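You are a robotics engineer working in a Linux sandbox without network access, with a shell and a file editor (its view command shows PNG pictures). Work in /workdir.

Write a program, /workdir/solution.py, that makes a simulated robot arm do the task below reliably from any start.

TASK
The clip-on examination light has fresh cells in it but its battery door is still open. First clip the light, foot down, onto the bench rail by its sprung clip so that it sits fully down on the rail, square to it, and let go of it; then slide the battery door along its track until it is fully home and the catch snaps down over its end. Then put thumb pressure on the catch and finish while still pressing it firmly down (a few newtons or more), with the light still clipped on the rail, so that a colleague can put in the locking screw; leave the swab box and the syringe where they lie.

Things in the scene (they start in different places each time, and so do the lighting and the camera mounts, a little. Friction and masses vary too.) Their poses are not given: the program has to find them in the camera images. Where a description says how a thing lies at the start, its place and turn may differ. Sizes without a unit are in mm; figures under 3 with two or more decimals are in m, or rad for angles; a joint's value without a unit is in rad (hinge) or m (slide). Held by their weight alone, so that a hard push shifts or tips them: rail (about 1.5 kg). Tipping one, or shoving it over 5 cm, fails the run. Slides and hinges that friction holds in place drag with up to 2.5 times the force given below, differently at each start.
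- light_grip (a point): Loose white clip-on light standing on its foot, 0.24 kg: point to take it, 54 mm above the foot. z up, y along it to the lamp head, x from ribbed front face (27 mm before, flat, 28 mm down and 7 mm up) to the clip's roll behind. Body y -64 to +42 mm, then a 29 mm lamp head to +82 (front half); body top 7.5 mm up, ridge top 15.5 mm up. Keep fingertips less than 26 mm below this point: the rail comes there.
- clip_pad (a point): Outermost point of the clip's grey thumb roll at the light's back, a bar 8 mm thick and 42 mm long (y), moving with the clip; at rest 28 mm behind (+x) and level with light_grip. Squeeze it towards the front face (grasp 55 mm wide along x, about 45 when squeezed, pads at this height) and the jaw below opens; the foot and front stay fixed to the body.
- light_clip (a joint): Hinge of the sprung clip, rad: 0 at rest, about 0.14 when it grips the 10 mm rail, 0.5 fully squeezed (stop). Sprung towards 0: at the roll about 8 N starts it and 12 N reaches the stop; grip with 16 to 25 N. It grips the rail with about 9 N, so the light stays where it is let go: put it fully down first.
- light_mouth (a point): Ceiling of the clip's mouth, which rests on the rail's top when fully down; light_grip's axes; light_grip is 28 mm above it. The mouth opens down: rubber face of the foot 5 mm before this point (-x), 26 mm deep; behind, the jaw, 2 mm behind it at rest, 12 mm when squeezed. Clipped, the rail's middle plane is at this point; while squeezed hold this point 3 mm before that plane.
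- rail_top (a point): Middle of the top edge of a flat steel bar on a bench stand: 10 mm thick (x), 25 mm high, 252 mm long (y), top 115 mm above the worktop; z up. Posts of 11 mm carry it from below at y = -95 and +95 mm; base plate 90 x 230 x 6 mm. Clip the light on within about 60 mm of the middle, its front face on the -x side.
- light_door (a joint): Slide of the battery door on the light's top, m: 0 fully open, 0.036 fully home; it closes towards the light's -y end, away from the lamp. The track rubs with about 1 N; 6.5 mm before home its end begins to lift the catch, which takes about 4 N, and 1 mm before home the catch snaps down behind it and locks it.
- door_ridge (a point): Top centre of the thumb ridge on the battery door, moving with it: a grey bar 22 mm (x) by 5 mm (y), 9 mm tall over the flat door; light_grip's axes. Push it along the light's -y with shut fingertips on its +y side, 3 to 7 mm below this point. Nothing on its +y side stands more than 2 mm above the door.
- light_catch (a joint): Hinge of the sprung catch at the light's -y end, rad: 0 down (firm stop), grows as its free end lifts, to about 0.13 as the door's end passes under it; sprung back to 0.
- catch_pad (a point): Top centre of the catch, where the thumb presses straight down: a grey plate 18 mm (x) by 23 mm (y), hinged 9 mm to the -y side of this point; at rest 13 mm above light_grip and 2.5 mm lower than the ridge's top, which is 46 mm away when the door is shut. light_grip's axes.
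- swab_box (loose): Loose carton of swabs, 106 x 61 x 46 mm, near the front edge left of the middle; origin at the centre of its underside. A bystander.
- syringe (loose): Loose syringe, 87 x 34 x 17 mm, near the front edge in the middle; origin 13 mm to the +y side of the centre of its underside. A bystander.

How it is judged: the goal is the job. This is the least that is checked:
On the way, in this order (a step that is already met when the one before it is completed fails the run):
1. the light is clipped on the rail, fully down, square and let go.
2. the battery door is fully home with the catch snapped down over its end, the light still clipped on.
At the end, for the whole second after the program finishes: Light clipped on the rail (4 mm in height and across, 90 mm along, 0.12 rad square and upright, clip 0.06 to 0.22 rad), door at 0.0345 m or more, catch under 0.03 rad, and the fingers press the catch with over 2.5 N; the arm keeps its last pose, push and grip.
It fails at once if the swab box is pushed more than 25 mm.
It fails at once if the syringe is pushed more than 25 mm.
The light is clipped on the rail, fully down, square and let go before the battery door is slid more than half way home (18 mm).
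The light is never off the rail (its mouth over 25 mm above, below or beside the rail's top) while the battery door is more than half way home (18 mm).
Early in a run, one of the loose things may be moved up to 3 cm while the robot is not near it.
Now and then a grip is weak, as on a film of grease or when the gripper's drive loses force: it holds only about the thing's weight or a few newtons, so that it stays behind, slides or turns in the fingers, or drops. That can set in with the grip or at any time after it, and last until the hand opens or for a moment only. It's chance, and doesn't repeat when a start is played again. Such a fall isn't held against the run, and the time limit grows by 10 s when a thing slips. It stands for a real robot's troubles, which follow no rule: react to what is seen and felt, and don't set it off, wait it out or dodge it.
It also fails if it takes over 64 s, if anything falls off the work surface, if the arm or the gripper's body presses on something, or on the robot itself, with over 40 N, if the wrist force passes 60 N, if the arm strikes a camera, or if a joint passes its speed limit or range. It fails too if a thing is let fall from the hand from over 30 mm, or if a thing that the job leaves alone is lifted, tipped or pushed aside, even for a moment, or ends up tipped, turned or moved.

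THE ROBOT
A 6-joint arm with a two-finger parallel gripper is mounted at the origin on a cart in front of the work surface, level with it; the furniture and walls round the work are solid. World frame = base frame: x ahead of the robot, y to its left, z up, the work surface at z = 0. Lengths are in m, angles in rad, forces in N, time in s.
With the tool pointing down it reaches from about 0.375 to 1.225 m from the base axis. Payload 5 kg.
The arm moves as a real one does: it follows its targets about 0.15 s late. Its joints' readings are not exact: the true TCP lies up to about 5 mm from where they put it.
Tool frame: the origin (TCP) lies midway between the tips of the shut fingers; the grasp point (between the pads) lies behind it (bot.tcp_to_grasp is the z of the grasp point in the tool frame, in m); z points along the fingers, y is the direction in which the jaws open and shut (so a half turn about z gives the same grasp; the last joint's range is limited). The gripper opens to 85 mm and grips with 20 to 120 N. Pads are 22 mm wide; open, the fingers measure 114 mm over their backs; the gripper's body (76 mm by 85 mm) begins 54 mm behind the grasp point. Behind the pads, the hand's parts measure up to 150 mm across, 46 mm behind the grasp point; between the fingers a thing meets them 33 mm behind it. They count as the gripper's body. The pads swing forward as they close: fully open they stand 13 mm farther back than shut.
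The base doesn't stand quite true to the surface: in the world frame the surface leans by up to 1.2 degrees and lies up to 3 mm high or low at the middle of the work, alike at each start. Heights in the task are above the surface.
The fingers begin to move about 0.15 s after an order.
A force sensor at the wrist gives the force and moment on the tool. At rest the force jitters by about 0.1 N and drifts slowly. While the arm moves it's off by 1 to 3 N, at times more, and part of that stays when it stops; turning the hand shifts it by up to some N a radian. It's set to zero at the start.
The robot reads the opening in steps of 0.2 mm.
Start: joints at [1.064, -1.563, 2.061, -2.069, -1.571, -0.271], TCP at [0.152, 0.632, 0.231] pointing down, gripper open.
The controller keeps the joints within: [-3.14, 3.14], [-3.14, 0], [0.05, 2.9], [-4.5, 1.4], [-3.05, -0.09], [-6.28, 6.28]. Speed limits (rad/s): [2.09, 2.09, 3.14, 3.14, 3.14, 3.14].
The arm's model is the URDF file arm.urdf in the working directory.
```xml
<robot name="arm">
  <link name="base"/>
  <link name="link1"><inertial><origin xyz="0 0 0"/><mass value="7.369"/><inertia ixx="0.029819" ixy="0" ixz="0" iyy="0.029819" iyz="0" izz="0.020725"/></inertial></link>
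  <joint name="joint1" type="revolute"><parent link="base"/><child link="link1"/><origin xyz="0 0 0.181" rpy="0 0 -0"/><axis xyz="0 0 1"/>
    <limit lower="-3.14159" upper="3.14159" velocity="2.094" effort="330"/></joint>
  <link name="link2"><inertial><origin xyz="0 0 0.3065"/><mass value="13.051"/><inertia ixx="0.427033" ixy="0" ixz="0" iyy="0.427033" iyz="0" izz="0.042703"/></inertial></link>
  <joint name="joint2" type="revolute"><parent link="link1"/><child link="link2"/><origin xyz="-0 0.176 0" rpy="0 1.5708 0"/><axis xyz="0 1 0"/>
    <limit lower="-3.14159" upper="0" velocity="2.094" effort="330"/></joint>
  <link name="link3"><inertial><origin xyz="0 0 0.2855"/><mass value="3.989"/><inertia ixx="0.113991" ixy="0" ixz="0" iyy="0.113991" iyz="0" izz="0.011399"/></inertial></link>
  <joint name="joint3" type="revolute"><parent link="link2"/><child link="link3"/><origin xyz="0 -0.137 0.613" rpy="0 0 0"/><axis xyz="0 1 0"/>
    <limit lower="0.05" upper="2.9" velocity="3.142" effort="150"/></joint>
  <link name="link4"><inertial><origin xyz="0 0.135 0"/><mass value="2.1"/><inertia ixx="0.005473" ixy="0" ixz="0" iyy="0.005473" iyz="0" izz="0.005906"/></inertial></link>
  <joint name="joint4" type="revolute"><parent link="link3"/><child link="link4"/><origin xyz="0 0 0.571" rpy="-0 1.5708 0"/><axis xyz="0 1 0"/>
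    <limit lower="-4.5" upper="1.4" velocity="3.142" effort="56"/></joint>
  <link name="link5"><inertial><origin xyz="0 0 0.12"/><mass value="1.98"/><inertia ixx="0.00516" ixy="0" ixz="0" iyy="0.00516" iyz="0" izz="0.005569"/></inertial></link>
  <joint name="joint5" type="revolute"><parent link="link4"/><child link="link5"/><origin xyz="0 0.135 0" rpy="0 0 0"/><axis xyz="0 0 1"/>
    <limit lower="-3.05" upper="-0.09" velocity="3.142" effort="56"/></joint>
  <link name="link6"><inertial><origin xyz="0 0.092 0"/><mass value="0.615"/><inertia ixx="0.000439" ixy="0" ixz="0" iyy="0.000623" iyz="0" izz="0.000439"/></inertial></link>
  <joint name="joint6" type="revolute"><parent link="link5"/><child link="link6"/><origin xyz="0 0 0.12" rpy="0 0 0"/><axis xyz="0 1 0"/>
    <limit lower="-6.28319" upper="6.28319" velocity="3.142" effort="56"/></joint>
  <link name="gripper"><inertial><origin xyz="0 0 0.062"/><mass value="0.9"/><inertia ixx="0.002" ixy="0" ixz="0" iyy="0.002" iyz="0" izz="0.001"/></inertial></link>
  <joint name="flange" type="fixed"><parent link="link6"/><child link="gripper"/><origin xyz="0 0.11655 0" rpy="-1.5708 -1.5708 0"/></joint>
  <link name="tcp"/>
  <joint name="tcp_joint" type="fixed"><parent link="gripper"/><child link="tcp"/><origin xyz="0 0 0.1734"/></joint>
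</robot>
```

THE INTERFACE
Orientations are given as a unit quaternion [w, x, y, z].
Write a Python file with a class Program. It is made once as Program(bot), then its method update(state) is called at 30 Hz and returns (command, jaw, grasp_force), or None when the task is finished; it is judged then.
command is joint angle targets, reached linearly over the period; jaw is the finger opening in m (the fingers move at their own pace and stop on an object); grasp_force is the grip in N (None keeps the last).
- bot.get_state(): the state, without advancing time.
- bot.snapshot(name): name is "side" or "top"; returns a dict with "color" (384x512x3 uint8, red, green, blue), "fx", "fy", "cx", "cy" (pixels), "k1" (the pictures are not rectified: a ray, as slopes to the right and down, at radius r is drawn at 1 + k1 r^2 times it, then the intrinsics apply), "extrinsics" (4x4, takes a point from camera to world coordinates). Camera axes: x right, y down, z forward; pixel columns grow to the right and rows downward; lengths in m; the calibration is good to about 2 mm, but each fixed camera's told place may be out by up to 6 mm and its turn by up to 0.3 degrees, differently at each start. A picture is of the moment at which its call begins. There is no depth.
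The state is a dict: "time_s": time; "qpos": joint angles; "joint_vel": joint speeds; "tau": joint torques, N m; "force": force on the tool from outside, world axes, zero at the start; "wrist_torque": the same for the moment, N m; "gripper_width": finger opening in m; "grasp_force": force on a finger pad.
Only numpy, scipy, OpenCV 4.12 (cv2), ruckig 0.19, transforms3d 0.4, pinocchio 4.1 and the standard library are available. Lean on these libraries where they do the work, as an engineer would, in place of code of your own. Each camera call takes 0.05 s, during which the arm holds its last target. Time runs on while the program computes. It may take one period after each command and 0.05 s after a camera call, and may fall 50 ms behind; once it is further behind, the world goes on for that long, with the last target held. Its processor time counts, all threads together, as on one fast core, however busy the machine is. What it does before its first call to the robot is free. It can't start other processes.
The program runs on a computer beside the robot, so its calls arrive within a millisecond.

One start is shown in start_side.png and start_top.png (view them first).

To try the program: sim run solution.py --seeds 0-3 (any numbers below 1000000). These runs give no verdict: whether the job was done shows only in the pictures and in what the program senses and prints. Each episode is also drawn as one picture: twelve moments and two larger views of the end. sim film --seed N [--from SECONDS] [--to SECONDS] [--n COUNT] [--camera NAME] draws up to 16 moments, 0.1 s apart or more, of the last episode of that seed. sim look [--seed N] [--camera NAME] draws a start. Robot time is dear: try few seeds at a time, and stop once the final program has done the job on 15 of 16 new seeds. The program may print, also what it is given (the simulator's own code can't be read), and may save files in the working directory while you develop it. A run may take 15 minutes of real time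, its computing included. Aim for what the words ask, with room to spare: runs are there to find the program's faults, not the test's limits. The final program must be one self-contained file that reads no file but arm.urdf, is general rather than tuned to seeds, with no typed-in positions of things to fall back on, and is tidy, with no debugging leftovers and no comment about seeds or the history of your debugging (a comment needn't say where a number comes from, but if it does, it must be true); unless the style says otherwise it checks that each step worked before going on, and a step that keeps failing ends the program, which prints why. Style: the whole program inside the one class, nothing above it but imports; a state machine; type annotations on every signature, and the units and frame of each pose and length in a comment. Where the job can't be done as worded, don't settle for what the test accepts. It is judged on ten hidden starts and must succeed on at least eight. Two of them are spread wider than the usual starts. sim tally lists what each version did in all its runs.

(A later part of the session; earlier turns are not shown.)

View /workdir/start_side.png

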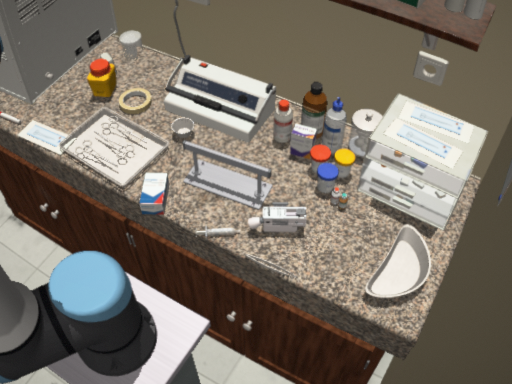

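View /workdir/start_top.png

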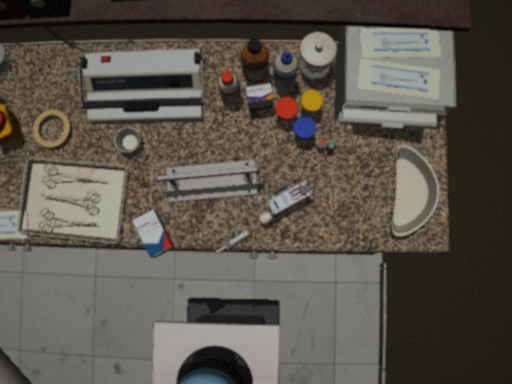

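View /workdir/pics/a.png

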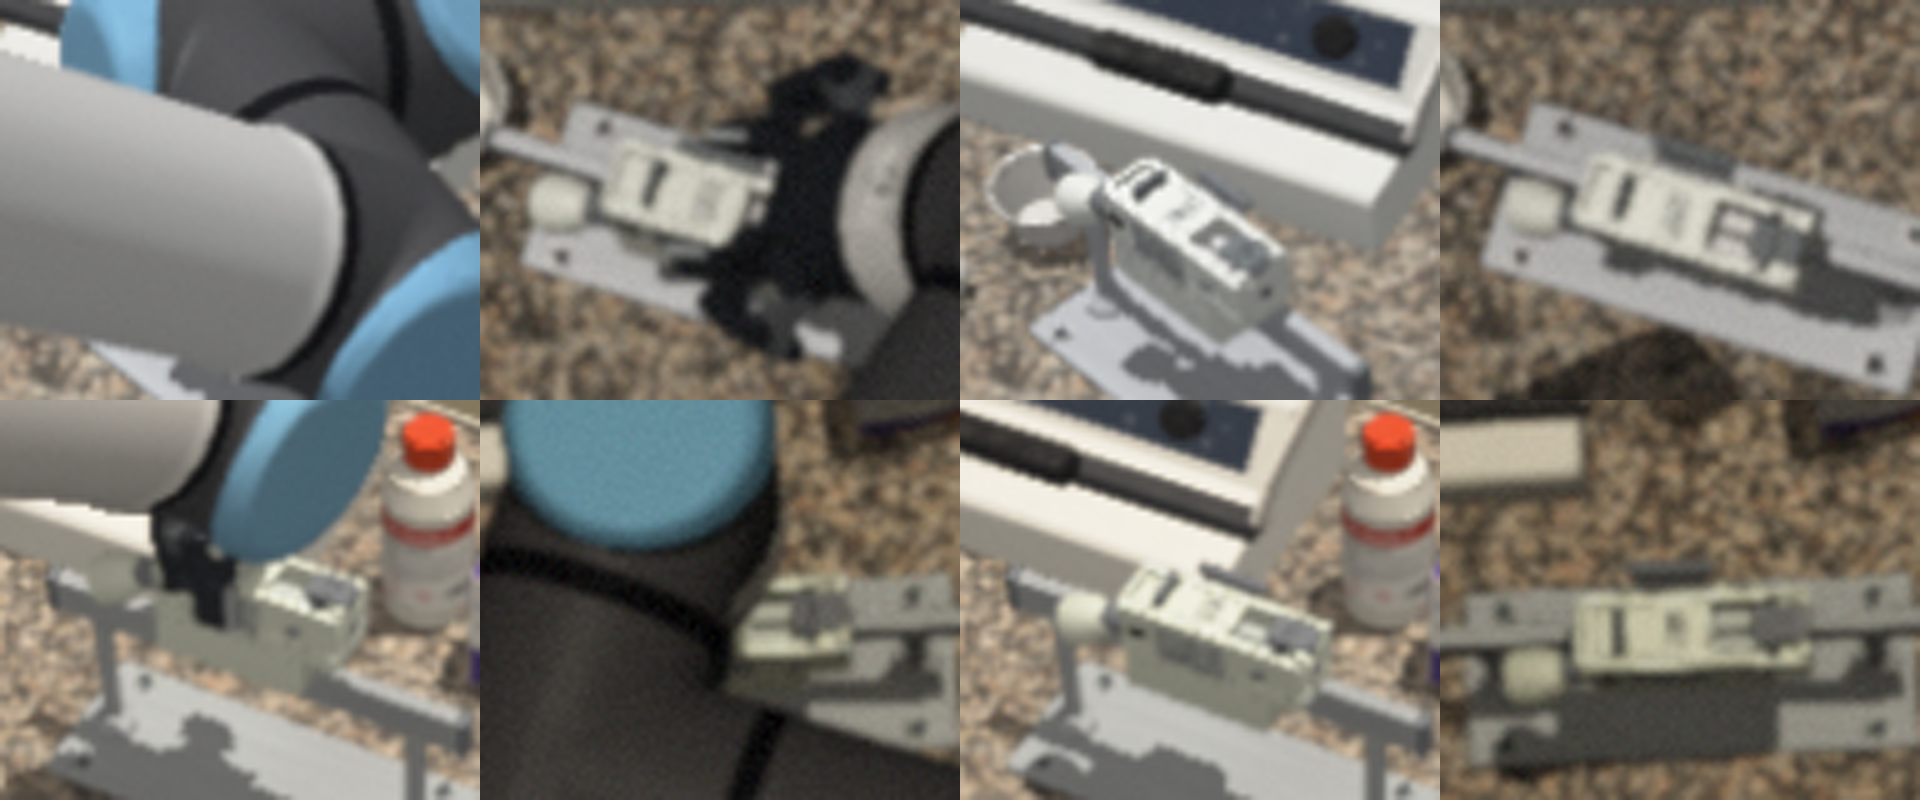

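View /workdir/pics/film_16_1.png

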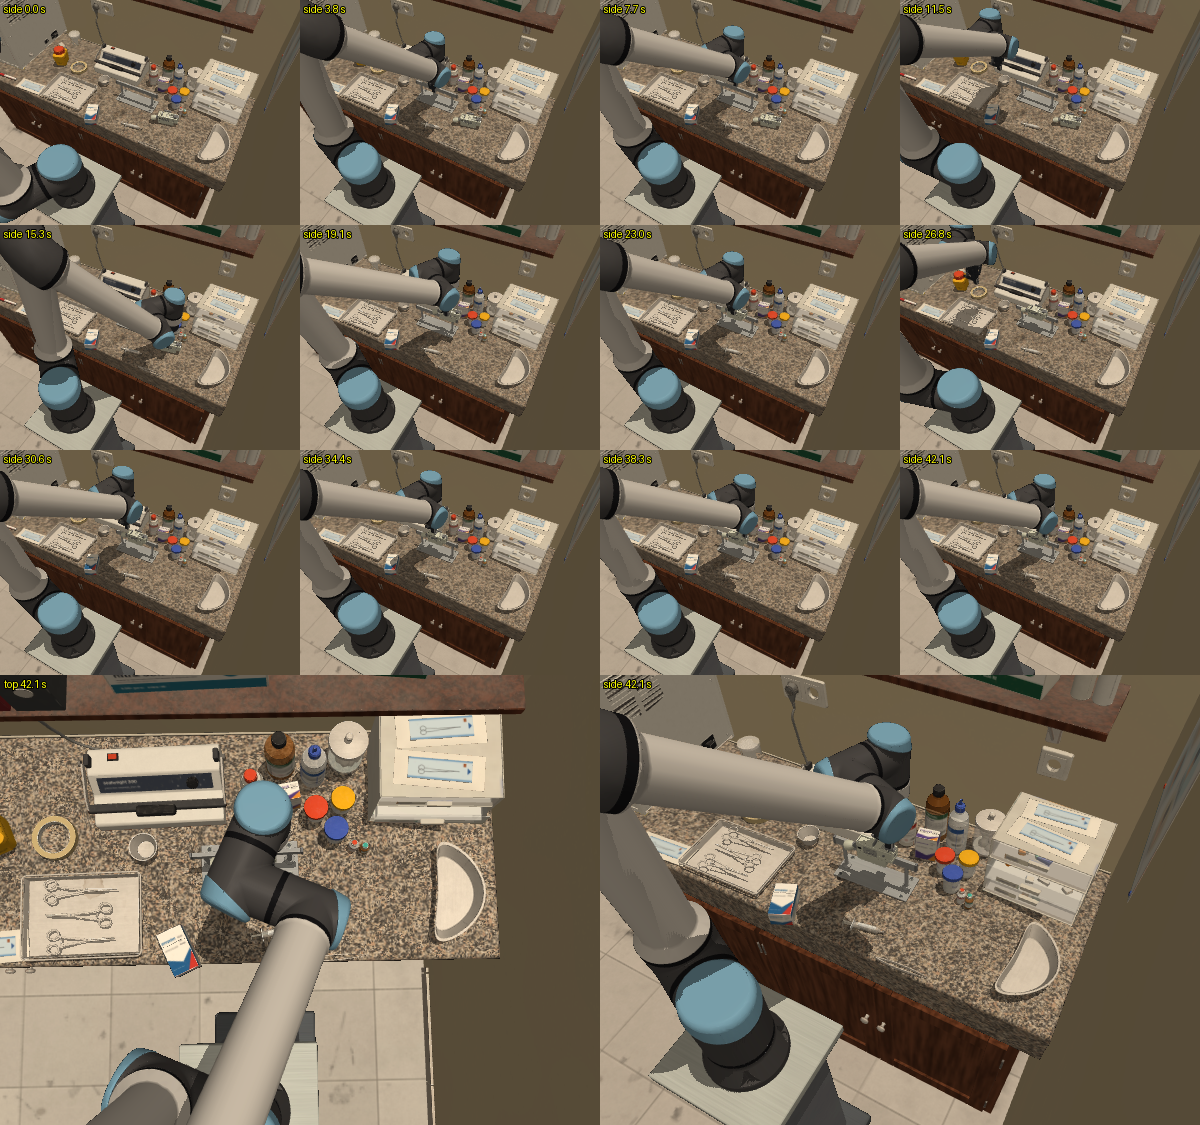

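```bash
cd /workdir; cat > solution.py <<'E'
import itertools
from collections import Counter
from collections.abc import Generator
from typing import Any

import cv2
import numpy as np
import pinocchio as pin
from ruckig import InputParameter, Ruckig, Synchronization, Trajectory


class Program:
    """Clips the light on the rail, shuts its battery door and presses the catch.

    A state machine: each state is a generator that yields once per control period and returns
    the name of the next state. The cameras place things relative to the rail, and touching the
    rail ties the cameras to the arm.

    Units: m, rad, N, s, unless a comment says mm or pixels.
    A pose is [x, y, z, yaw, tilt] in the world frame: turned by yaw about z, then by tilt about
    its own x. The rail's pose is that of rail_top and the light's that of light_grip. The hand's
    is that of the TCP: at zero tilt it points down, and its jaws close along the pose's x.
    A model is a list of convex parts (shade label, corner points in m), drawn in that order.
    """

    DT = 1 / 30  # control period, s
    MAX_FAILURES = 3  # of any one state
    UP = np.array([0.0, 0.0, 1.0])  # world frame

    # The rail, m, in its own frame.
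    RAIL_HEIGHT = 0.115  # of its top above the worktop
    RAIL_HALF_THICK = 0.005
    RAIL_HALF_LENGTH = 0.126

    # The light, m, in its own frame.
    FOOT_Z = -0.054
    MOUTH_Z = -0.028
    DOOR_Z = 0.0065
    CATCH_Z = 0.013
    FRONT_X = -0.027
    TRACK_X = -0.007  # on the door, the ridge and the catch
    RIDGE_FACE_Y = 0.0285  # the ridge's +y face, door open
    RIDGE_HOME_Y = -0.004  # the same face, door home
    RIDGE_TO_CATCH = 0.0485  # from that face, door home, to catch_pad
    RELAXED_WIDTH = 0.055  # from the front face to the roll
    SQUEEZED_WIDTH = 0.046

    # The hand; lengths in m.
    TOOL_DOWN = np.array([[0.0, 1.0, 0.0], [1.0, 0.0, 0.0], [0.0, 0.0, -1.0]])  # tool axes in a pose's frame
    TIP_HALF_WIDTH = 0.011
    PAD_Z = 0.003  # of the pads' centres in the light's frame when it is held
    OPEN_WIDTH = 0.068  # opening round the light
    GRIP_FORCE = 22.0  # N
    STEADYING_FORCE = 20.0  # N, down on the door, so that the stand does not slide
    THUMB_FORCE = 9.0  # N, down on the catch

    CELL = 0.004  # m, spacing of the search grid

    def __init__(self, bot: Any) -> None:
        cv2.setNumThreads(1)
        self.bot = bot
        self.arm = pin.buildModelFromUrdf("arm.urdf")
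        self.arm_data = self.arm.createData()
        self.tcp_frame = self.arm.getFrameId("tcp")
        self.rail_model = self.build_rail()
        self.light_model = self.build_light()
        # World x and y, m, of the part of the worktop that is searched.
        spans = np.arange(0.26, 0.78, self.CELL), np.arange(-0.52, 0.42, self.CELL)
        self.grid = np.dstack(np.meshgrid(*spans, indexing="ij"))

        self.sensed = bot.get_state()
        self.joints = np.array(self.sensed["qpos"])  # commanded, rad
        self.tcp = self.forward(self.joints)  # measured pose of the hand
        self.goal = self.tcp.copy()  # commanded pose of the hand
        self.jaw = 0.085  # commanded opening, m

        self.rail = np.zeros(5)  # pose
        self.light = np.zeros(5)  # pose in which it last stood or hung
        self.rail_seen: dict[str, np.ndarray] = {}  # the rail's pose as each camera has it
        self.bias: dict[str, np.ndarray] = {}  # felt pose less seen pose, for each camera
        self.shift = 0.0  # m, of the pads along the light's y
        self.tilt = 0.0  # rad, of the hand about the light's x
        self.held_width: float | None = None  # opening, m, while the light is held
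        self.empty_force = np.zeros(3)  # N, world frame, on the hand just before the grasp
        self.catch_y = 0.0  # m, of catch_pad in the light's frame

        self.failures: Counter[str] = Counter()
        self.state = "find_rail"
        self.steps = self.find_rail()

    # ------------------------------------------------------------------ state machine

    def update(self, state: dict) -> tuple[np.ndarray, float, float] | None:
        self.sensed = state
        self.tcp = self.forward(state["qpos"])
        if self.held_width is not None and abs(state["gripper_width"] - self.held_width) > 0.003:
            self.enter(self.retry("the light has slipped in the fingers", "recover_grip"))
        while self.state not in ("done", "failed"):
            try:
                next(self.steps)
            except StopIteration as end:
                self.enter(end.value)
            else:
                self.joints = self.inverse(self.goal)
                return self.joints, self.jaw, self.GRIP_FORCE
        return None

    def enter(self, state: str) -> None:
        self.report(state)
        self.state = state
        if state not in ("done", "failed"):
            self.steps = getattr(self, state)()

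    def retry(self, reason: str, state: str) -> str:
        """The state to go to after a failed check: the given one, or the end if it keeps failing."""
        self.failures[self.state] += 1
        if self.failures[self.state] >= self.MAX_FAILURES:
            self.report(f"giving up in {self.state}: {reason}")
            return "failed"
        self.report(f"{self.state}: {reason}")
        return state

    def report(self, text: str) -> None:
        print(f"{self.sensed['time_s']:5.1f} s  {text}")

    # ------------------------------------------------------------------ states: the rail

    def find_rail(self) -> Generator[None, None, str]:
        if self.rail_seen:
            yield from self.stand_aside()
        views = self.look()
        yaws = np.radians(np.arange(-90, 90, 5))
        for guess in self.search(views["top"], self.rail_model, self.RAIL_HEIGHT, 0.006, yaws):
            top, top_score = self.fit(views["top"], self.rail_model, guess, [])
            side, side_score = self.fit(views["side"], self.rail_model, top, [])
            if top_score > 0.6 and side_score > 0.5 and self.agree(top, side, 0.03, 0.06):
                self.rail_seen = {"top": top, "side": side}
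                self.rail = (top + side) / 2
                return "feel_rail_side"
        yield from self.wait(0.3)
        return self.retry("the rail is not in the pictures", "find_rail")

    def feel_rail_side(self) -> Generator[None, None, str]:
        """Straddle the bar and touch its -x face with a pad."""
        self.jaw = 0.046
        yield from self.move(self.at(self.rail, 0, 0, 0.015))
        yield from self.settle()
        if not (yield from self.move(self.at(self.rail, 0, 0, -0.018), 0.08, guard=6.0)):
            return self.retry("the fingers do not straddle the rail", "find_rail")
        touch = yield from self.probe(self.axis(self.rail, 0), 0.036, 0.018, 1.2)
        if touch is None:
            return self.retry("no touch on the rail's side", "find_rail")
        face = self.local(self.rail, touch)[0] - self.sensed["gripper_width"] / 2
        self.rail = self.at(self.rail, face + self.RAIL_HALF_THICK, 0, 0)
        yield from self.move(self.at(self.rail, 0, 0, -0.010))
        return "feel_rail_top"

    def feel_rail_top(self) -> Generator[None, None, str]:
        yield from self.move(self.at(self.rail, 0, 0, 0.012))
        yield from self.set_jaw(0.0)
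        touch = yield from self.probe(-self.UP, 0.026, 0.011, 1.5)
        if touch is None:
            return self.retry("no touch on the rail's top", "find_rail")
        self.rail[2] = touch[2]
        yield from self.move(self.at(self.rail, 0, 0, 0.012))
        return "feel_rail_end"

    def feel_rail_end(self) -> Generator[None, None, str]:
        end = self.RAIL_HALF_LENGTH + self.TIP_HALF_WIDTH  # the TCP's y at the touch, rail's frame
        yield from self.move(self.at(self.rail, 0, end + 0.017, 0.012))
        yield from self.settle()
        if not (yield from self.move(self.at(self.rail, 0, end + 0.017, -0.008), 0.06, guard=6.0)):
            return self.retry("the fingers do not clear the rail's end", "find_rail")
        touch = yield from self.probe(-self.axis(self.rail, 1), 0.036, 0.018, 1.2)
        if touch is None:
            return self.retry("no touch on the rail's end", "find_rail")
        self.rail = self.at(self.rail, 0, self.local(self.rail, touch)[1] - end, 0)
        self.bias = {name: self.rail - seen for name, seen in self.rail_seen.items()}
        yield from self.move(self.at(self.rail, 0, end + 0.015, 0.015))
        return "find_light"

    # ------------------------------------------------------------------ states: clipping on

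    def find_light(self) -> Generator[None, None, str]:
        """Find the light standing on the worktop."""
        yield from self.stand_aside()
        views = self.look()
        yaws = np.radians(np.arange(-180, 180, 10))
        for guess in self.search(views["top"], self.light_model, -self.FOOT_Z, 0.05, yaws):
            top, top_score = self.fit_light(views, "top", guess + self.bias["top"])
            side, side_score = self.fit_light(views, "side", top)
            print("DBG", top.round(4), side.round(4), top_score, side_score)
            if top_score > 0.7 and side_score > 0.45 and self.agree(top, side, 0.008, 0.08):
                self.light = 0.7 * top + 0.3 * side
                return "grasp_light"
        return self.retry("the light is not to be seen standing on its foot", "find_light")

    def grasp_light(self) -> Generator[None, None, str]:
        """Squeeze the clip, leaning the hand away from the rail's end if that is in the way."""
        grasps = list(itertools.product((0.0, -0.009, 0.009), (0.0, 0.25, -0.25, 0.5, -0.5, 0.7, -0.7)))
        gaps = [min(self.clearance(*grasp), 0.010) - 1e-4 * (abs(grasp[1]) + 20 * abs(grasp[0])) for grasp in grasps]
        if max(gaps) < 0.001:
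            return self.retry("the rail leaves no room to grasp the light", "find_light")
        self.shift, self.tilt = grasps[np.argmax(gaps)]
        print("DBG", self.shift, self.tilt, max(gaps))
        self.jaw = self.OPEN_WIDTH
        above = self.hand_on(self.light, self.jaw, self.back_to(self.rail[2] + 0.06))
        yield from self.move(above)
        yield from self.move(self.hand_on(self.light, self.jaw, 0.04), 0.25)
        if not (yield from self.move(self.hand_on(self.light, self.jaw), 0.07, guard=7.0)):
            yield from self.move(above, 0.25)
            return self.retry("the fingers met something on the way down", "find_light")
        self.empty_force = yield from self.mean_force()
        yield from self.track_jaw(self.light, self.SQUEEZED_WIDTH - 0.001, 0.035)
        self.jaw = 0.0
        yield from self.wait(0.3)
        if abs(self.sensed["gripper_width"] - self.SQUEEZED_WIDTH) > 0.0025:
            return self.retry("the clip is not squeezed open", "let_go")
        self.held_width = self.sensed["gripper_width"]
        return "lift_light"

    def lift_light(self) -> Generator[None, None, str]:
        yield from self.move(self.hand_on(self.light, self.held_width, 0.008), 0.05)
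        yield from self.settle()
        weight = (self.empty_force - (yield from self.mean_force()))[2]
        print("DBG weight", weight)
        if weight < 1.2:
            return self.retry("the light has stayed behind", "put_down")
        yield from self.move(self.hand_on(self.light, self.held_width, self.back_to(self.carry_height())), 0.3)
        return "carry_light"

    def carry_light(self) -> Generator[None, None, str]:
        over = self.at(self.rail, -0.007, 0, self.carry_height() - self.rail[2])
        yield from self.move(self.hand_on(over, self.held_width), 0.35)
        return "feel_with_foot"

    def feel_with_foot(self) -> Generator[None, None, str]:
        """Dip the foot before the rail, with the shorter jaw still above it, and touch the rail with it."""
        dipped = self.at(self.rail, -0.007, 0, -self.FOOT_Z - 0.006)
        yield from self.move(self.hand_on(self.at(dipped, 0, 0, 0.016), self.held_width), 0.15)
        if not (yield from self.move(self.hand_on(dipped, self.held_width), 0.035, guard=3.0)):
            yield from self.move(self.at(self.goal, 0, 0, 0.004))
        touch = yield from self.probe(self.axis(self.rail, 0), 0.014, 0.014, 1.2)
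        if touch is None:
            return self.retry("the foot does not find the rail", "carry_back")
        print("DBG foot", self.local(self.hand_on(self.rail, self.held_width), touch))
        yield from self.move(self.at(touch, -0.0025, 0, 0))
        return "seat_light"

    def seat_light(self) -> Generator[None, None, str]:
        """Lower the light until the mouth's ceiling bears on the rail, and check that the rail is in the mouth."""
        seated = self.hand_on(self.at(self.rail, 0, 0, -self.MOUTH_Z), self.held_width)
        touch = yield from self.probe(-self.UP, self.goal[2] - seated[2] + 0.012, 0.014, 6.0)
        if touch is None:
            return self.retry("the light does not come to rest on the rail", "carry_back")
        print("DBG rise", touch[2] - seated[2])
        if touch[2] - seated[2] > 0.007:
            if (yield from self.probe(-self.axis(self.rail, 0), 0.009, 0.014, 1.5)) is None:
                return self.retry("the jaw has landed on top of the rail", "carry_back")
        yield from self.move(self.at(touch, 0.002, 0, 0), 0.03)
        return "release_light"

    def release_light(self) -> Generator[None, None, str]:
        """Let the clip close while the front pad keeps the foot against the rail."""
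        self.held_width = None
        yield from self.open_hand(0.02)
        yield from self.move(self.hand_on(self.held_pose(), self.jaw, 0.06))
        return "inspect_light"

    def inspect_light(self) -> Generator[None, None, str]:
        """See that the light hangs square on the rail, and where along it."""
        self.jaw = 0.0
        yield from self.stand_aside()
        views = self.look()
        seated = self.at(self.rail, 0, 0, -self.MOUTH_Z)
        for along in (0.0, -0.015, 0.015):
            seen, score = self.fit_light(views, "top", self.at(seated, 0, along, 0))
            offset = self.local(seated, seen)
            print("DBG inspect", offset.round(4), seen[3] - seated[3], score)
            if score > 0.6 and abs(offset[0]) < 0.006 and abs(seen[3] - seated[3]) < 0.08:
                self.light = self.at(seated, offset[0] / 2, offset[1], 0)
                return "feel_door"
        return self.retry("the light is not on the rail", "find_light")

    def feel_door(self) -> Generator[None, None, str]:
        """Touch the door: its height shows whether the light is fully down. If it is not, push it down."""
        spot = self.at(self.light, self.TRACK_X + 0.002, 0.003, self.DOOR_Z)
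        yield from self.move(self.at(spot, 0, 0, 0.025))
        yield from self.settle()
        yield from self.move(self.at(spot, 0, 0, 0.006), 0.04, guard=3.0)
        for force in (3.0, 28.0):
            touch = yield from self.probe(-self.UP, self.goal[2] - spot[2] + 0.005, 0.009, force)
            if touch is None:
                return self.retry("the door is not under the fingers", "inspect_light")
            print("DBG door", touch[2] - spot[2])
            if touch[2] - spot[2] < 0.0015:
                self.light[2] = touch[2] - self.DOOR_Z
                yield from self.move(self.at(spot, 0, 0, 0.016))
                return "slide_door"
        self.light[2] = touch[2] - self.DOOR_Z
        yield from self.move(self.at(touch, 0, 0, 0.04))
        return self.retry("the light is not fully down", "grasp_light")

    # ------------------------------------------------------------------ states: after a poor grip

    def recover_grip(self) -> Generator[None, None, str]:
        self.held_width = None
        self.goal = self.tcp.copy()
        yield from self.wait(0.3)
        above_rail = self.local(self.rail, self.held_pose())
        if self.sensed["gripper_width"] < 0.03:
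            yield from self.move(self.at(self.goal, 0, 0, 0.03))
            return "inspect_light"
        if abs(above_rail[0]) < 0.01 and abs(above_rail[1]) < 0.02 and above_rail[2] < -self.MOUTH_Z + 0.010:
            return "release_light"
        return "put_down" if self.held_pose()[2] < self.carry_height() - 0.045 else "carry_back"

    def carry_back(self) -> Generator[None, None, str]:
        self.held_width = None
        width = self.sensed["gripper_width"]
        yield from self.move(self.at(self.goal, 0, 0, self.carry_height() - self.held_pose()[2]), 0.15)
        yield from self.move(self.hand_on(self.light, width, self.back_to(self.carry_height())), 0.3)
        return "put_down"

    def put_down(self) -> Generator[None, None, str]:
        """Stand the light where it was taken from; it may hang lower in the fingers than it did."""
        self.held_width = None
        width = self.sensed["gripper_width"]
        if self.held_pose()[2] > self.light[2] + 0.025:
            yield from self.move(self.hand_on(self.light, width, 0.025), 0.2)
        yield from self.move(self.hand_on(self.light, width), 0.02, guard=3.0)
        return "let_go"

    def let_go(self) -> Generator[None, None, str]:
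        yield from self.open_hand(0.04)
        yield from self.move(self.hand_on(self.light, self.jaw, self.back_to(self.rail[2] + 0.06)), 0.3)
        return "find_light"

    # ------------------------------------------------------------------ states: door and catch

    def slide_door(self) -> Generator[None, None, str]:
        """Push the ridge to just short of the catch."""
        start = self.at(self.light, self.TRACK_X, self.RIDGE_FACE_Y + self.TIP_HALF_WIDTH + 0.005, self.DOOR_Z)
        near_catch = self.at(self.light, self.TRACK_X, self.RIDGE_HOME_Y + self.TIP_HALF_WIDTH + 0.012, self.DOOR_Z)
        yield from self.move(self.at(start, 0, 0, 0.016))
        yield from self.settle()
        clear = yield from self.move(self.at(start, 0, 0, 0.004), 0.04, guard=4.0)
        self.empty_force = yield from self.mean_force()
        if not clear or not (yield from self.move(self.at(near_catch, 0, 0, 0.004), 0.02, guard=7.0)):
            return self.retry("the fingers are stopped along the door's track", "inspect_light")
        yield from self.move(self.at(near_catch, 0, 0.001, 0.001), 0.02)
        return "latch_door"

    def latch_door(self) -> Generator[None, None, str]:
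        """Push on while bearing down on the door.

        The catch takes about the force at which the stand slides, hence the bearing down. The door
        is home when the push has risen over the catch, dropped as it snaps, and risen at the stop.
        """
        for _ in range(24):
            self.bear_down(self.STEADYING_FORCE, [0])
            yield
        peak, snapped = 0.0, False
        while self.local(self.light, self.tcp)[1] > self.RIDGE_HOME_Y + self.TIP_HALF_WIDTH - 0.007:
            self.goal = self.at(self.goal, 0, -0.007 * self.DT, 0)
            push = self.bear_down(self.STEADYING_FORCE, [0])[1]
            peak = max(peak, push)
            if push > 10:
                break
            yield
        self.catch_y = self.local(self.light, self.tcp)[1] - self.TIP_HALF_WIDTH - self.RIDGE_TO_CATCH
        print("DBG catch_y", self.catch_y)
        yield from self.move(self.at(self.goal, 0, 0.002, 0.003))
        yield from self.move(self.at(self.goal, 0, 0, 0.014))
        return "press_catch"

    def press_catch(self) -> Generator[None, None, str]:
        catch = self.at(self.light, self.TRACK_X, self.catch_y, self.CATCH_Z)
        yield from self.move(self.at(catch, 0, 0, 0.011))
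        yield from self.move(self.at(catch, 0, 0, 0.005), 0.04)
        self.empty_force = yield from self.mean_force()
        touch = yield from self.probe(-self.UP, 0.009, 0.007, 1.5)
        if touch is None:
            return self.retry("the catch is not under the fingers", "inspect_light")
        self.goal = touch
        for _ in range(45):
            self.bear_down(self.THUMB_FORCE, [0, 1])
            yield
        yield from self.wait(0.4)
        force = ((yield from self.mean_force()) - self.empty_force)[2]
        height = self.local(catch, self.tcp)[2]
        self.report(f"pressing with {force:.1f} N, {1000 * height:+.1f} mm from the height of a shut catch")
        if force < 0.6 * self.THUMB_FORCE or abs(height) > 0.002:
            yield from self.move(self.at(catch, 0, 0, 0.011))
            return self.retry("the catch is not pressed firmly down", "slide_door")
        return "done"

    # ------------------------------------------------------------------ the grasp

    @staticmethod
    def pad_setback(width: float) -> float:
        """How far the pads stand back from their shut place at this opening (13 mm when fully open), m."""
        return 0.0572 - np.sqrt(0.0575**2 - (width / 2 - 0.0055) ** 2)

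    def hand_on(self, light: np.ndarray, width: float, back: float = 0.0) -> np.ndarray:
        """The hand's pose on a light at this opening, drawn back along the fingers by `back`, m.

        As the clip is squeezed the front pad stays on the front face, and rises a little with the roll.
        """
        depth = -self.bot.tcp_to_grasp + self.pad_setback(width) - back
        span = min(width, self.RELAXED_WIDTH)
        rise = 0.12 * (self.RELAXED_WIDTH - span)
        pose = self.at(light, span / 2 + self.FRONT_X, self.shift + depth * np.sin(self.tilt),
                       self.PAD_Z + rise - depth * np.cos(self.tilt))
        pose[4] = self.tilt
        return pose

    def held_pose(self) -> np.ndarray:
        """The pose of a light that lies in the commanded hand as it was grasped."""
        upright = self.goal * [1, 1, 1, 1, 0]
        return upright - (self.hand_on(upright, self.sensed["gripper_width"]) - upright) * [1, 1, 1, 1, 0]

    def carry_height(self) -> float:
        """World z of the light, m, at which its foot passes well above the rail."""
        return self.rail[2] - self.FOOT_Z + 0.028

    def back_to(self, height: float) -> float:
        """How far back along the fingers, m, the grasp is raised from the light to this world z."""
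        return max(height - self.light[2], 0.05) / np.cos(self.tilt)

    def clearance(self, shift: float, tilt: float) -> float:
        """The least gap, m, between the rail's bar and the open hand on its way to this grasp."""
        bar = np.array(list(itertools.product((-self.RAIL_HALF_THICK, self.RAIL_HALF_THICK),
                                              np.linspace(-1, 1, 43) * self.RAIL_HALF_LENGTH, (0, -0.012, -0.025))))
        bar = (bar @ self.turn(self.rail[3]).T + (self.rail - self.light)[:3]) @ self.turn(self.light[3])
        x, y, z = ((bar - [0, shift, self.PAD_Z]) @ pin.rpy.rpyToMatrix(tilt, 0.0, 0.0)).T
        # Pads, knuckles, inner links and body: half sizes in x and y, and z of the underside above the pads' centres.
        half = self.OPEN_WIDTH / 2
        hand = ((half + 0.0145, 0.011, -0.019), (half + 0.033, 0.014, 0.024), (half + 0.015, 0.020, 0.028),
                (0.043, 0.038, 0.052))
        return min(np.linalg.norm(np.maximum([abs(x) - a, abs(y) - b, c - z], 0), axis=0).min() for a, b, c in hand)

    def track_jaw(self, light: np.ndarray, width: float, speed: float) -> Generator[None, None, None]:
        """Ramp the opening (m, m/s) while the hand moves so that the light stays in its pose."""
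        start = self.sensed["gripper_width"]
        for opening in np.linspace(start, width, 2 + int(abs(width - start) / speed / self.DT)):
            self.jaw = opening
            self.goal = self.hand_on(light, opening)
            yield

    def open_hand(self, speed: float) -> Generator[None, None, None]:
        """Relax the clip at this speed of opening, m/s, then open clear of the light."""
        light = self.held_pose()
        if self.sensed["gripper_width"] > 0.04:
            yield from self.track_jaw(light, self.RELAXED_WIDTH + 0.002, speed)
        yield from self.set_jaw(self.OPEN_WIDTH)

    # ------------------------------------------------------------------ motion and touch

    def move(self, target: np.ndarray, speed: float = 0.5, guard: float | None = None) -> Generator[None, None, bool]:
        """Move the hand straight to a pose (speed in m/s); stop and return False if the force changes by `guard` N."""
        request = InputParameter(5)
        request.current_position = self.goal
        request.target_position = target
        request.max_velocity = [speed] * 3 + [1.5, 0.8]
        request.max_acceleration = [1.2 if guard is None else 0.4] * 3 + [4.0, 3.0]
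        request.max_jerk = [12.0] * 3 + [30.0, 30.0]
        request.synchronization = Synchronization.Phase
        path = Trajectory(5)
        Ruckig(5).calculate(request, path)
        lag = 0.0
        if guard is not None:
            lag = 0.15
            zero = yield from self.mean_force()
        for time in np.arange(0, path.duration + lag, self.DT):
            self.goal = np.array(path.at_time(min(time + self.DT, path.duration))[0])
            yield
            if guard is not None and np.linalg.norm(self.sensed["force"] - zero) > guard:
                self.recoil(self.goal[:3] - self.tcp[:3])
                return False
        return True

    def probe(self, direction: np.ndarray, reach: float, speed: float,
              force: float) -> Generator[None, None, np.ndarray | None]:
        """Creep along a world direction (m, m/s) until resisted by `force` N; the hand's pose then, or None."""
        zero = yield from self.mean_force()
        for _ in range(round(reach / speed / self.DT)):
            self.goal = self.goal + np.append(direction * speed * self.DT, [0.0, 0.0])
            yield
            if (zero - self.sensed["force"]) @ direction > force:
                touch = self.recoil(direction)
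                yield
                return touch
        return None

    def recoil(self, direction: np.ndarray) -> np.ndarray:
        """Pull the goal back to 1 mm short of where the hand has got along a world direction; return that place."""
        unit = np.append(direction / np.linalg.norm(direction), [0.0, 0.0])
        touch = self.goal + unit * ((self.tcp - self.goal) @ unit)
        self.goal = touch - 0.001 * unit
        return touch

    def bear_down(self, force: float, yielding: list[int]) -> np.ndarray:
        """One step towards pressing down with `force` N and with none along the hand's `yielding` axes.

        Returns the force on the hand in its pose's frame, N.
        """
        felt = (self.sensed["force"] - self.empty_force) @ self.turn(self.goal[3])
        gains = np.array([0.0, 0.0, 7e-6])  # m/N
        gains[yielding] = 1.2e-5
        self.goal = self.at(self.goal, *(gains * (felt - force * self.UP)))
        return felt

    def stand_aside(self) -> Generator[None, None, None]:
        """Rise, and go to the left of the rail, out of both cameras' way."""
        clear = self.rail[2] + (0.015 if abs(self.local(self.rail, self.goal)[1]) > 0.12 else 0.06)
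        if self.goal[2] < clear:
            yield from self.move(self.at(self.goal, 0, 0, clear - self.goal[2]))
        yield from self.move(self.rail + [-0.05, 0.33, 0.10, 0.0, 0.0])
        yield from self.wait(0.1)

    def set_jaw(self, width: float) -> Generator[None, None, None]:
        self.jaw = width
        for _ in range(45):
            yield
            if abs(self.sensed["gripper_width"] - width) < 0.0015:
                return

    def settle(self) -> Generator[None, None, None]:
        for _ in range(15):
            if np.linalg.norm((self.goal - self.tcp)[:3]) < 0.001:
                return
            yield

    def wait(self, seconds: float) -> Generator[None, None, None]:
        for _ in range(round(seconds / self.DT)):
            yield

    def mean_force(self) -> Generator[None, None, np.ndarray]:
        """The force on the hand once it has come to rest, N, world frame."""
        yield from self.settle()
        samples = []
        for _ in range(3):
            yield
            samples.append(self.sensed["force"])
        return np.mean(samples, axis=0)

    # ------------------------------------------------------------------ poses and kinematics

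    @staticmethod
    def turn(yaw: float) -> np.ndarray:
        return pin.rpy.rpyToMatrix(0.0, 0.0, float(yaw))

    def axis(self, pose: np.ndarray, index: int) -> np.ndarray:
        """An axis of the pose, leaving out its tilt, in the world frame."""
        return self.turn(pose[3])[:, index]

    def at(self, pose: np.ndarray, x: float, y: float, z: float) -> np.ndarray:
        """The pose shifted along its own untilted axes, m."""
        return pose + np.append(self.turn(pose[3]) @ [x, y, z], [0.0, 0.0])

    def local(self, pose: np.ndarray, other: np.ndarray) -> np.ndarray:
        """The position of another pose in this pose's untilted frame, m."""
        return (other - pose)[:3] @ self.turn(pose[3])

    @staticmethod
    def agree(first: np.ndarray, second: np.ndarray, distance: float, angle: float) -> bool:
        """Whether two poses are within this distance (m) and yaw (rad) of each other."""
        return bool(np.linalg.norm((first - second)[:2]) < distance and abs(first[3] - second[3]) < angle)

    def forward(self, joints: np.ndarray) -> np.ndarray:
        pin.framesForwardKinematics(self.arm, self.arm_data, np.asarray(joints))
        tool = self.arm_data.oMf[self.tcp_frame]
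        tilt, _, yaw = pin.rpy.matrixToRpy(tool.rotation @ self.TOOL_DOWN.T)
        return np.append(tool.translation, [yaw, tilt])

    def inverse(self, pose: np.ndarray) -> np.ndarray:
        """Joint angles for a pose of the hand, by Newton steps from the last command."""
        target = pin.SE3(pin.rpy.rpyToMatrix(pose[4], 0.0, pose[3]) @ self.TOOL_DOWN, pose[:3].copy())
        joints = self.joints
        for _ in range(4):
            pin.framesForwardKinematics(self.arm, self.arm_data, joints)
            error = pin.log6(self.arm_data.oMf[self.tcp_frame].actInv(target)).vector
            jacobian = pin.computeFrameJacobian(self.arm, self.arm_data, joints, self.tcp_frame)
            joints = joints + np.linalg.solve(jacobian, error)
        return joints

    # ------------------------------------------------------------------ models for the cameras

    @staticmethod
    def box(x: tuple, y: tuple, z: tuple) -> np.ndarray:
        """Corners, m, of a box given by its limits in mm."""
        return np.array(list(itertools.product(x, y, z))) / 1000

    @staticmethod
    def barrel(x: float, z: float, rings: list[tuple[float, float]]) -> np.ndarray:
        """Points, m, of a round part along y, given by its axis and its (y, radius) rings in mm."""
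        angles = np.linspace(0, 2 * np.pi, 12, endpoint=False)
        return np.array([(x + r * np.cos(a), y, z + r * np.sin(a)) for y, r in rings for a in angles]) / 1000

    def build_rail(self) -> list:
        """Sizes in mm, in the rail's frame."""
        return [
            (1, self.box((-45, 45), (-115, 115), (-115, -109))),  # base plate
            (2, self.box((-5, 5), (-100, -90), (-109, -25))),  # post
            (2, self.box((-5, 5), (90, 100), (-109, -25))),  # post
            (2, self.box((-5, 5), (-126, 126), (-25, 0))),  # bar
            (3, self.box((-5, 5), (-126, 126), (0,))),  # the bar's top
        ]

    def build_light(self) -> list:
        """Sizes in mm, in the light's frame, door open."""
        return [
            (4, self.box((2, 18), (-21, 21), (-45, -10))),  # clip
            (4, self.barrel(24, 0, [(-21, 4), (21, 4)])),  # roll
            (5, self.box((-27, -5), (-42, 42), (-54, -28))),  # foot
            (5, self.box((-27, 10.5), (-64, 42), (-28, 7.5))),  # body
            (4, self.barrel(-22, -12, [(42, 7), (52, 7)])),  # neck
            (6, self.barrel(-22, -12, [(52, 9.5), (70, 14.5), (82, 13.5)])),  # lamp head
            (7, self.box((-27, 10.5), (-64, 42), (7.5,))),  # the body's top
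            (8, self.box((-19, 3), (-45, -15), (7,))),  # battery bay
            (9, self.box((-19, 3), (23.5, 28.5), (7, 15.5))),  # ridge
            (9, self.box((-17, 1), (-64, -37), (9, 13))),  # catch
        ]

    def place(self, model: list, pose: np.ndarray) -> list:
        """The model's parts in the world frame."""
        rotation = self.turn(pose[3])
        return [(label, points @ rotation.T + pose[:3]) for label, points in model]

    # ------------------------------------------------------------------ vision

    def look(self) -> dict[str, dict]:
        """Both pictures, each with two features per pixel, in standard deviations from the stone's.

        The first is the tint, which tells grey things from the reddish stone even in shadow; the
        second is the brightness of the blue channel.
        """
        views = {name: dict(self.bot.snapshot(name)) for name in ("top", "side")}
        for view in views.values():
            rgb = cv2.GaussianBlur(view["color"].astype(np.float32), (0, 0), 0.6) + 4
            features = np.dstack([np.log(rgb[..., 2] / rgb[..., 0]), rgb[..., 2]])
            middle = self.rectify(view, features, self.grid[25:-35, 30:-45], 0.0).reshape(-1, 2)
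            stone = middle[np.abs(middle[:, 0] - np.percentile(middle[:, 0], 25)) < 0.08]
            view["features"] = (features - stone.mean(axis=0)) / stone.std(axis=0)
        return views

    @staticmethod
    def project(view: dict, points: np.ndarray) -> np.ndarray:
        """Pixels of world points."""
        camera = (points - view["extrinsics"][:3, 3]) @ view["extrinsics"][:3, :3]
        slopes = camera[..., :2] / camera[..., 2:]
        slopes = slopes * (1 + view["k1"] * (slopes**2).sum(-1, keepdims=True))
        return slopes * [view["fx"], view["fy"]] + [view["cx"], view["cy"]]

    def rectify(self, view: dict, image: np.ndarray, grid: np.ndarray, height: float) -> np.ndarray:
        """The image sampled on a grid of world x and y at a world z, m."""
        pixels = self.project(view, np.dstack([grid, np.full(grid.shape[:2], height)]))
        return cv2.remap(image, pixels.astype(np.float32), None, cv2.INTER_LINEAR)

    def render(self, view: dict, parts: list, window: tuple[int, int, int, int], scale: int) -> np.ndarray:
        """Shade labels of world parts in a window (left, top, width, height; pixels), drawn `scale` times finer."""
        labels = np.zeros((window[3] * scale, window[2] * scale), np.uint8)
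        for label, points in parts:
            pixels = (self.project(view, points) - window[:2] + 0.5) * scale - 0.5
            cv2.fillConvexPoly(labels, cv2.convexHull(np.round(16 * pixels).astype(np.int32)), label, shift=4)
        return labels

    def coverage(self, view: dict, parts: list, window: tuple[int, int, int, int]) -> np.ndarray:
        """The share that each shade label has of each pixel in the window, blurred like the picture."""
        labels = self.render(view, parts, window, 4)
        layers = [cv2.resize(cv2.compare(labels, label, cv2.CMP_EQ), window[2:], interpolation=cv2.INTER_AREA)
                  for label in range(max(label for label, _ in parts) + 1)]
        return cv2.GaussianBlur(np.dstack(layers).astype(np.float32) / 255, (0, 0), 0.9)

    def search(self, view: dict, model: list, height: float, plane: float, yaws: np.ndarray) -> list[np.ndarray]:
        """Rough poses, best first, at which the model's outline is grey inside and stone outside.

        `height` is the world z of the model's origin and `plane` that of most of its outline, m.
        """
        grey = self.rectify(view, np.clip(view["features"][..., 0] / 4, 0, 1), self.grid, plane)
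        row, col = np.array(grey.shape) // 2
        radius = int(max(np.linalg.norm(points[:, :2], axis=1).max() for _, points in model) / self.CELL) + 6
        patch = self.grid[row - radius:row + radius + 1, col - radius:col + radius + 1]
        scores = np.empty((len(yaws), *grey.shape), np.float32)
        for index, yaw in enumerate(yaws):
            parts = self.place(model, np.r_[self.grid[row, col], height, yaw, 0.0])
            labels = self.render(view, parts, (0, 0, *view["color"].shape[1::-1]), 1)
            inside = self.rectify(view, (labels > 0).astype(np.float32), patch, plane)
            ring = cv2.dilate(inside, np.ones((7, 7), np.uint8)) - inside
            kernel = inside / inside.sum() - ring / ring.sum()
            scores[index] = cv2.filter2D(grey, -1, kernel, borderType=cv2.BORDER_REPLICATE)
        guesses = []
        for _ in range(4):
            index, row, col = np.unravel_index(scores.argmax(), scores.shape)
            guesses.append(np.r_[self.grid[row, col], height, yaws[index], 0.0])
            scores[np.cos(yaws - yaws[index]) > 0.5, max(row - 8, 0):row + 9, max(col - 8, 0):col + 9] = -1
        return guesses

    def fit(self, view: dict, model: list, guess: np.ndarray, scenery: list) -> tuple[np.ndarray, float]:
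        """Refine x, y and yaw by comparing drawings of the model, before the scenery, with the picture.

        The shades are fitted along with the pose. Returns the pose and the share of the features'
        variance that the drawing explains.
        """
        pose = guess.copy()
        outline = self.project(view, np.vstack([points for _, points in self.place(model, pose)]))
        low, high = np.floor(outline.min(axis=0)).astype(int) - 8, np.ceil(outline.max(axis=0)).astype(int) + 8
        if (low < 0).any() or (high > view["color"].shape[1::-1]).any():
            return pose, 0.0
        window = (*low.tolist(), *(high - low).tolist())
        crop = view["features"][low[1]:high[1], low[0]:high[0]]
        nudges = np.diag([0.001, 0.001, 0.0, 0.015, 0.0])[[0, 1, 3]]

        def draw(trial: np.ndarray) -> np.ndarray:
            return self.coverage(view, scenery + self.place(model, trial), window)

        for _ in range(14):
            near = cv2.dilate(self.render(view, self.place(model, pose), window, 1), np.ones((7, 7), np.uint8)) > 0
            if not near.any():
                return pose, 0.0
            cover, seen = draw(pose)[near], crop[near]
            weight = np.ones_like(seen)
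            for _ in range(3):
                shades = np.column_stack([np.linalg.lstsq(cover * w[:, None], s * w, rcond=None)[0]
                                          for s, w in zip(seen.T, weight.T)])
                residual = seen - cover @ shades
                weight = 1 / np.sqrt(1 + (residual / 2) ** 2)
            slopes = [((draw(pose + d) - draw(pose - d))[near] @ shades / 2 * weight).ravel() for d in nudges]
            step = np.linalg.lstsq(np.column_stack(slopes), (residual * weight).ravel(), rcond=None)[0]
            pose += step @ nudges
            if np.abs(step).max() < 0.1:
                break
        return pose, float(1 - np.mean(residual.var(axis=0) / seen.var(axis=0)))

    def fit_light(self, views: dict[str, dict], name: str, guess: np.ndarray) -> tuple[np.ndarray, float]:
        """Fit the light in one camera, with the guess and the result corrected for that camera's bias."""
        scenery = self.place(self.rail_model, self.rail_seen[name])
        pose, score = self.fit(views[name], self.light_model, guess - self.bias[name], scenery)
        return pose + self.bias[name], score
E
bash dev/go.sh 0-3 | grep -vE " s  [a-z_]+$"; for i in 0 1 2 3; do python3 dev/plot.py logs/seed$i.pkl 13 60 pics/p$i.png; done
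```

View /workdir/pics/p0.png

```text
seed 0: ran (55.93 s, 0.72 s of it while the program computed)
  peaks (forces smoothed over 0.04 s; joint_speed as a share of its limit): {'wrist_N': 18.57, 'joint_speed': 0.72}
  printed:
    LOG /workdir/logs/14455.439.pkl
    DBG [ 0.4614 -0.0714  0.0555  0.6907  0.    ] [ 0.4628 -0.0721  0.0555  0.6952  0.    ] 0.8739032745361328 0.8264821767807007
    DBG -0.009 0.7 0.008455402438225589
    DBG weight 2.1407018218583893
     21.3 s  feel_with_foot: the foot does not find the rail
    DBG [ 0.4624 -0.0719  0.0555  0.6892  0.    ] [ 0.4638 -0.0726  0.0555  0.6967  0.    ] 0.8669852018356323 0.831336259841919
    DBG -0.009 0.7 0.008935167847514478
    DBG weight 1.8743640495829423
     38.0 s  feel_with_foot: the foot does not find the rail
    DBG [ 0.4636 -0.0726  0.0555  0.6906  0.    ] [ 0.4649 -0.0732  0.0555  0.6968  0.    ] 0.8710122108459473 0.8310781717300415
    DBG -0.009 0.7 0.009390120304061991
    DBG weight 2.2111964290919683
     54.6 s  giving up in feel_with_foot: the foot does not find the rail
seed 1: ran (56.18 s, 0.57 s of it while the program computed)
  peaks (forces smoothed over 0.04 s; joint_speed as a share of its limit): {'wrist_N': 20.12, 'joint_speed': 0.62}
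  printed:
    LOG /workdir/logs/14455.437.pkl
    DBG [ 0.52   -0.2273  0.057   0.2206  0.    ] [ 0.521  -0.2266  0.057   0.222   0.    ] 0.86219322681427 0.8064782619476318
    DBG 0.0 0.0 0.01
    DBG weight 2.6675791755769014
     21.4 s  feel_with_foot: the foot does not find the rail
    DBG [ 0.5196 -0.2266  0.057   0.2208  0.    ] [ 0.5208 -0.2262  0.057   0.2227  0.    ] 0.862819492816925 0.8065650463104248
    DBG 0.0 0.0 0.01
    DBG weight 2.8134843655281196
     38.1 s  feel_with_foot: the foot does not find the rail
    DBG [ 0.5193 -0.2262  0.057   0.2293  0.    ] [ 0.5203 -0.2256  0.057   0.2251  0.    ] 0.8629966974258423 0.8021484017372131
    DBG 0.0 0.0 0.01
    DBG weight 2.3365143654572234
     54.9 s  giving up in feel_with_foot: the foot does not find the rail
seed 2: stopped at 64.00 s: out of time (64.0 s, 0.82 s of it while the program computed)
  peaks (forces smoothed over 0.04 s; joint_speed as a share of its limit): {'wrist_N': 50.28, 'joint_speed': 0.62}
  printed:
    LOG /workdir/logs/14455.481.pkl
      8.7 s  feel_rail_end: the fingers do not clear the rail's end
    DBG [ 0.4983 -0.2552  0.0548 -0.3461  0.    ] [ 0.5014 -0.2539  0.0548 -0.345   0.    ] 0.877892017364502 0.8193823099136353
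    DBG 0.0 0.0 0.01
    DBG weight 1.5791320818858856
     31.5 s  feel_with_foot: the foot does not find the rail
    DBG [ 0.4977 -0.2548  0.0548 -0.3474  0.    ] [ 0.5009 -0.2535  0.0548 -0.3464  0.    ] 0.876685619354248 0.8161296248435974
    DBG 0.0 0.0 0.01
    DBG weight 2.4227969713114907
     49.6 s  feel_with_foot: the foot does not find the rail
    DBG [ 0.4973 -0.2543  0.0548 -0.3499  0.    ] [ 0.5006 -0.2531  0.0548 -0.3447  0.    ] 0.8789524435997009 0.8175737857818604
    DBG 0.0 0.0 0.01
    DBG weight 2.4798380103621542
seed 3: ran (41.58 s, 0.32 s of it while the program computed)
  peaks (forces smoothed over 0.04 s; joint_speed as a share of its limit): {'wrist_N': 25.11, 'joint_speed': 0.66}
  printed:
    LOG /workdir/logs/14455.437.pkl
    DBG [ 0.4555 -0.2983  0.058  -0.5097  0.    ] [ 0.4562 -0.2969  0.058  -0.5212  0.    ] 0.8998755216598511 0.7801777124404907
    DBG 0.0 0.0 0.01
    DBG weight 2.8579647691895977
    DBG foot [4.40303105e-03 1.06194843e-16 4.80000000e-02]
    DBG rise -0.0015378591470510405
    DBG inspect [ 0.0016 -0.0003  0.    ] 0.016674660108983518 0.7632150053977966
    DBG door 0.00044635957024338757
    DBG catch_y -0.05399559381545798
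     40.3 s  pressing with 8.5 N, +0.3 mm from the height of a shut catch
seed 0 drawn, picture: /workdir/pics/film_20_0.png
seed 1 drawn, picture: /workdir/pics/film_20_1.png
seed 2 drawn, picture: /workdir/pics/film_20_2.png
seed 3 drawn, picture: /workdir/pics/film_20_3.png
4 run
```

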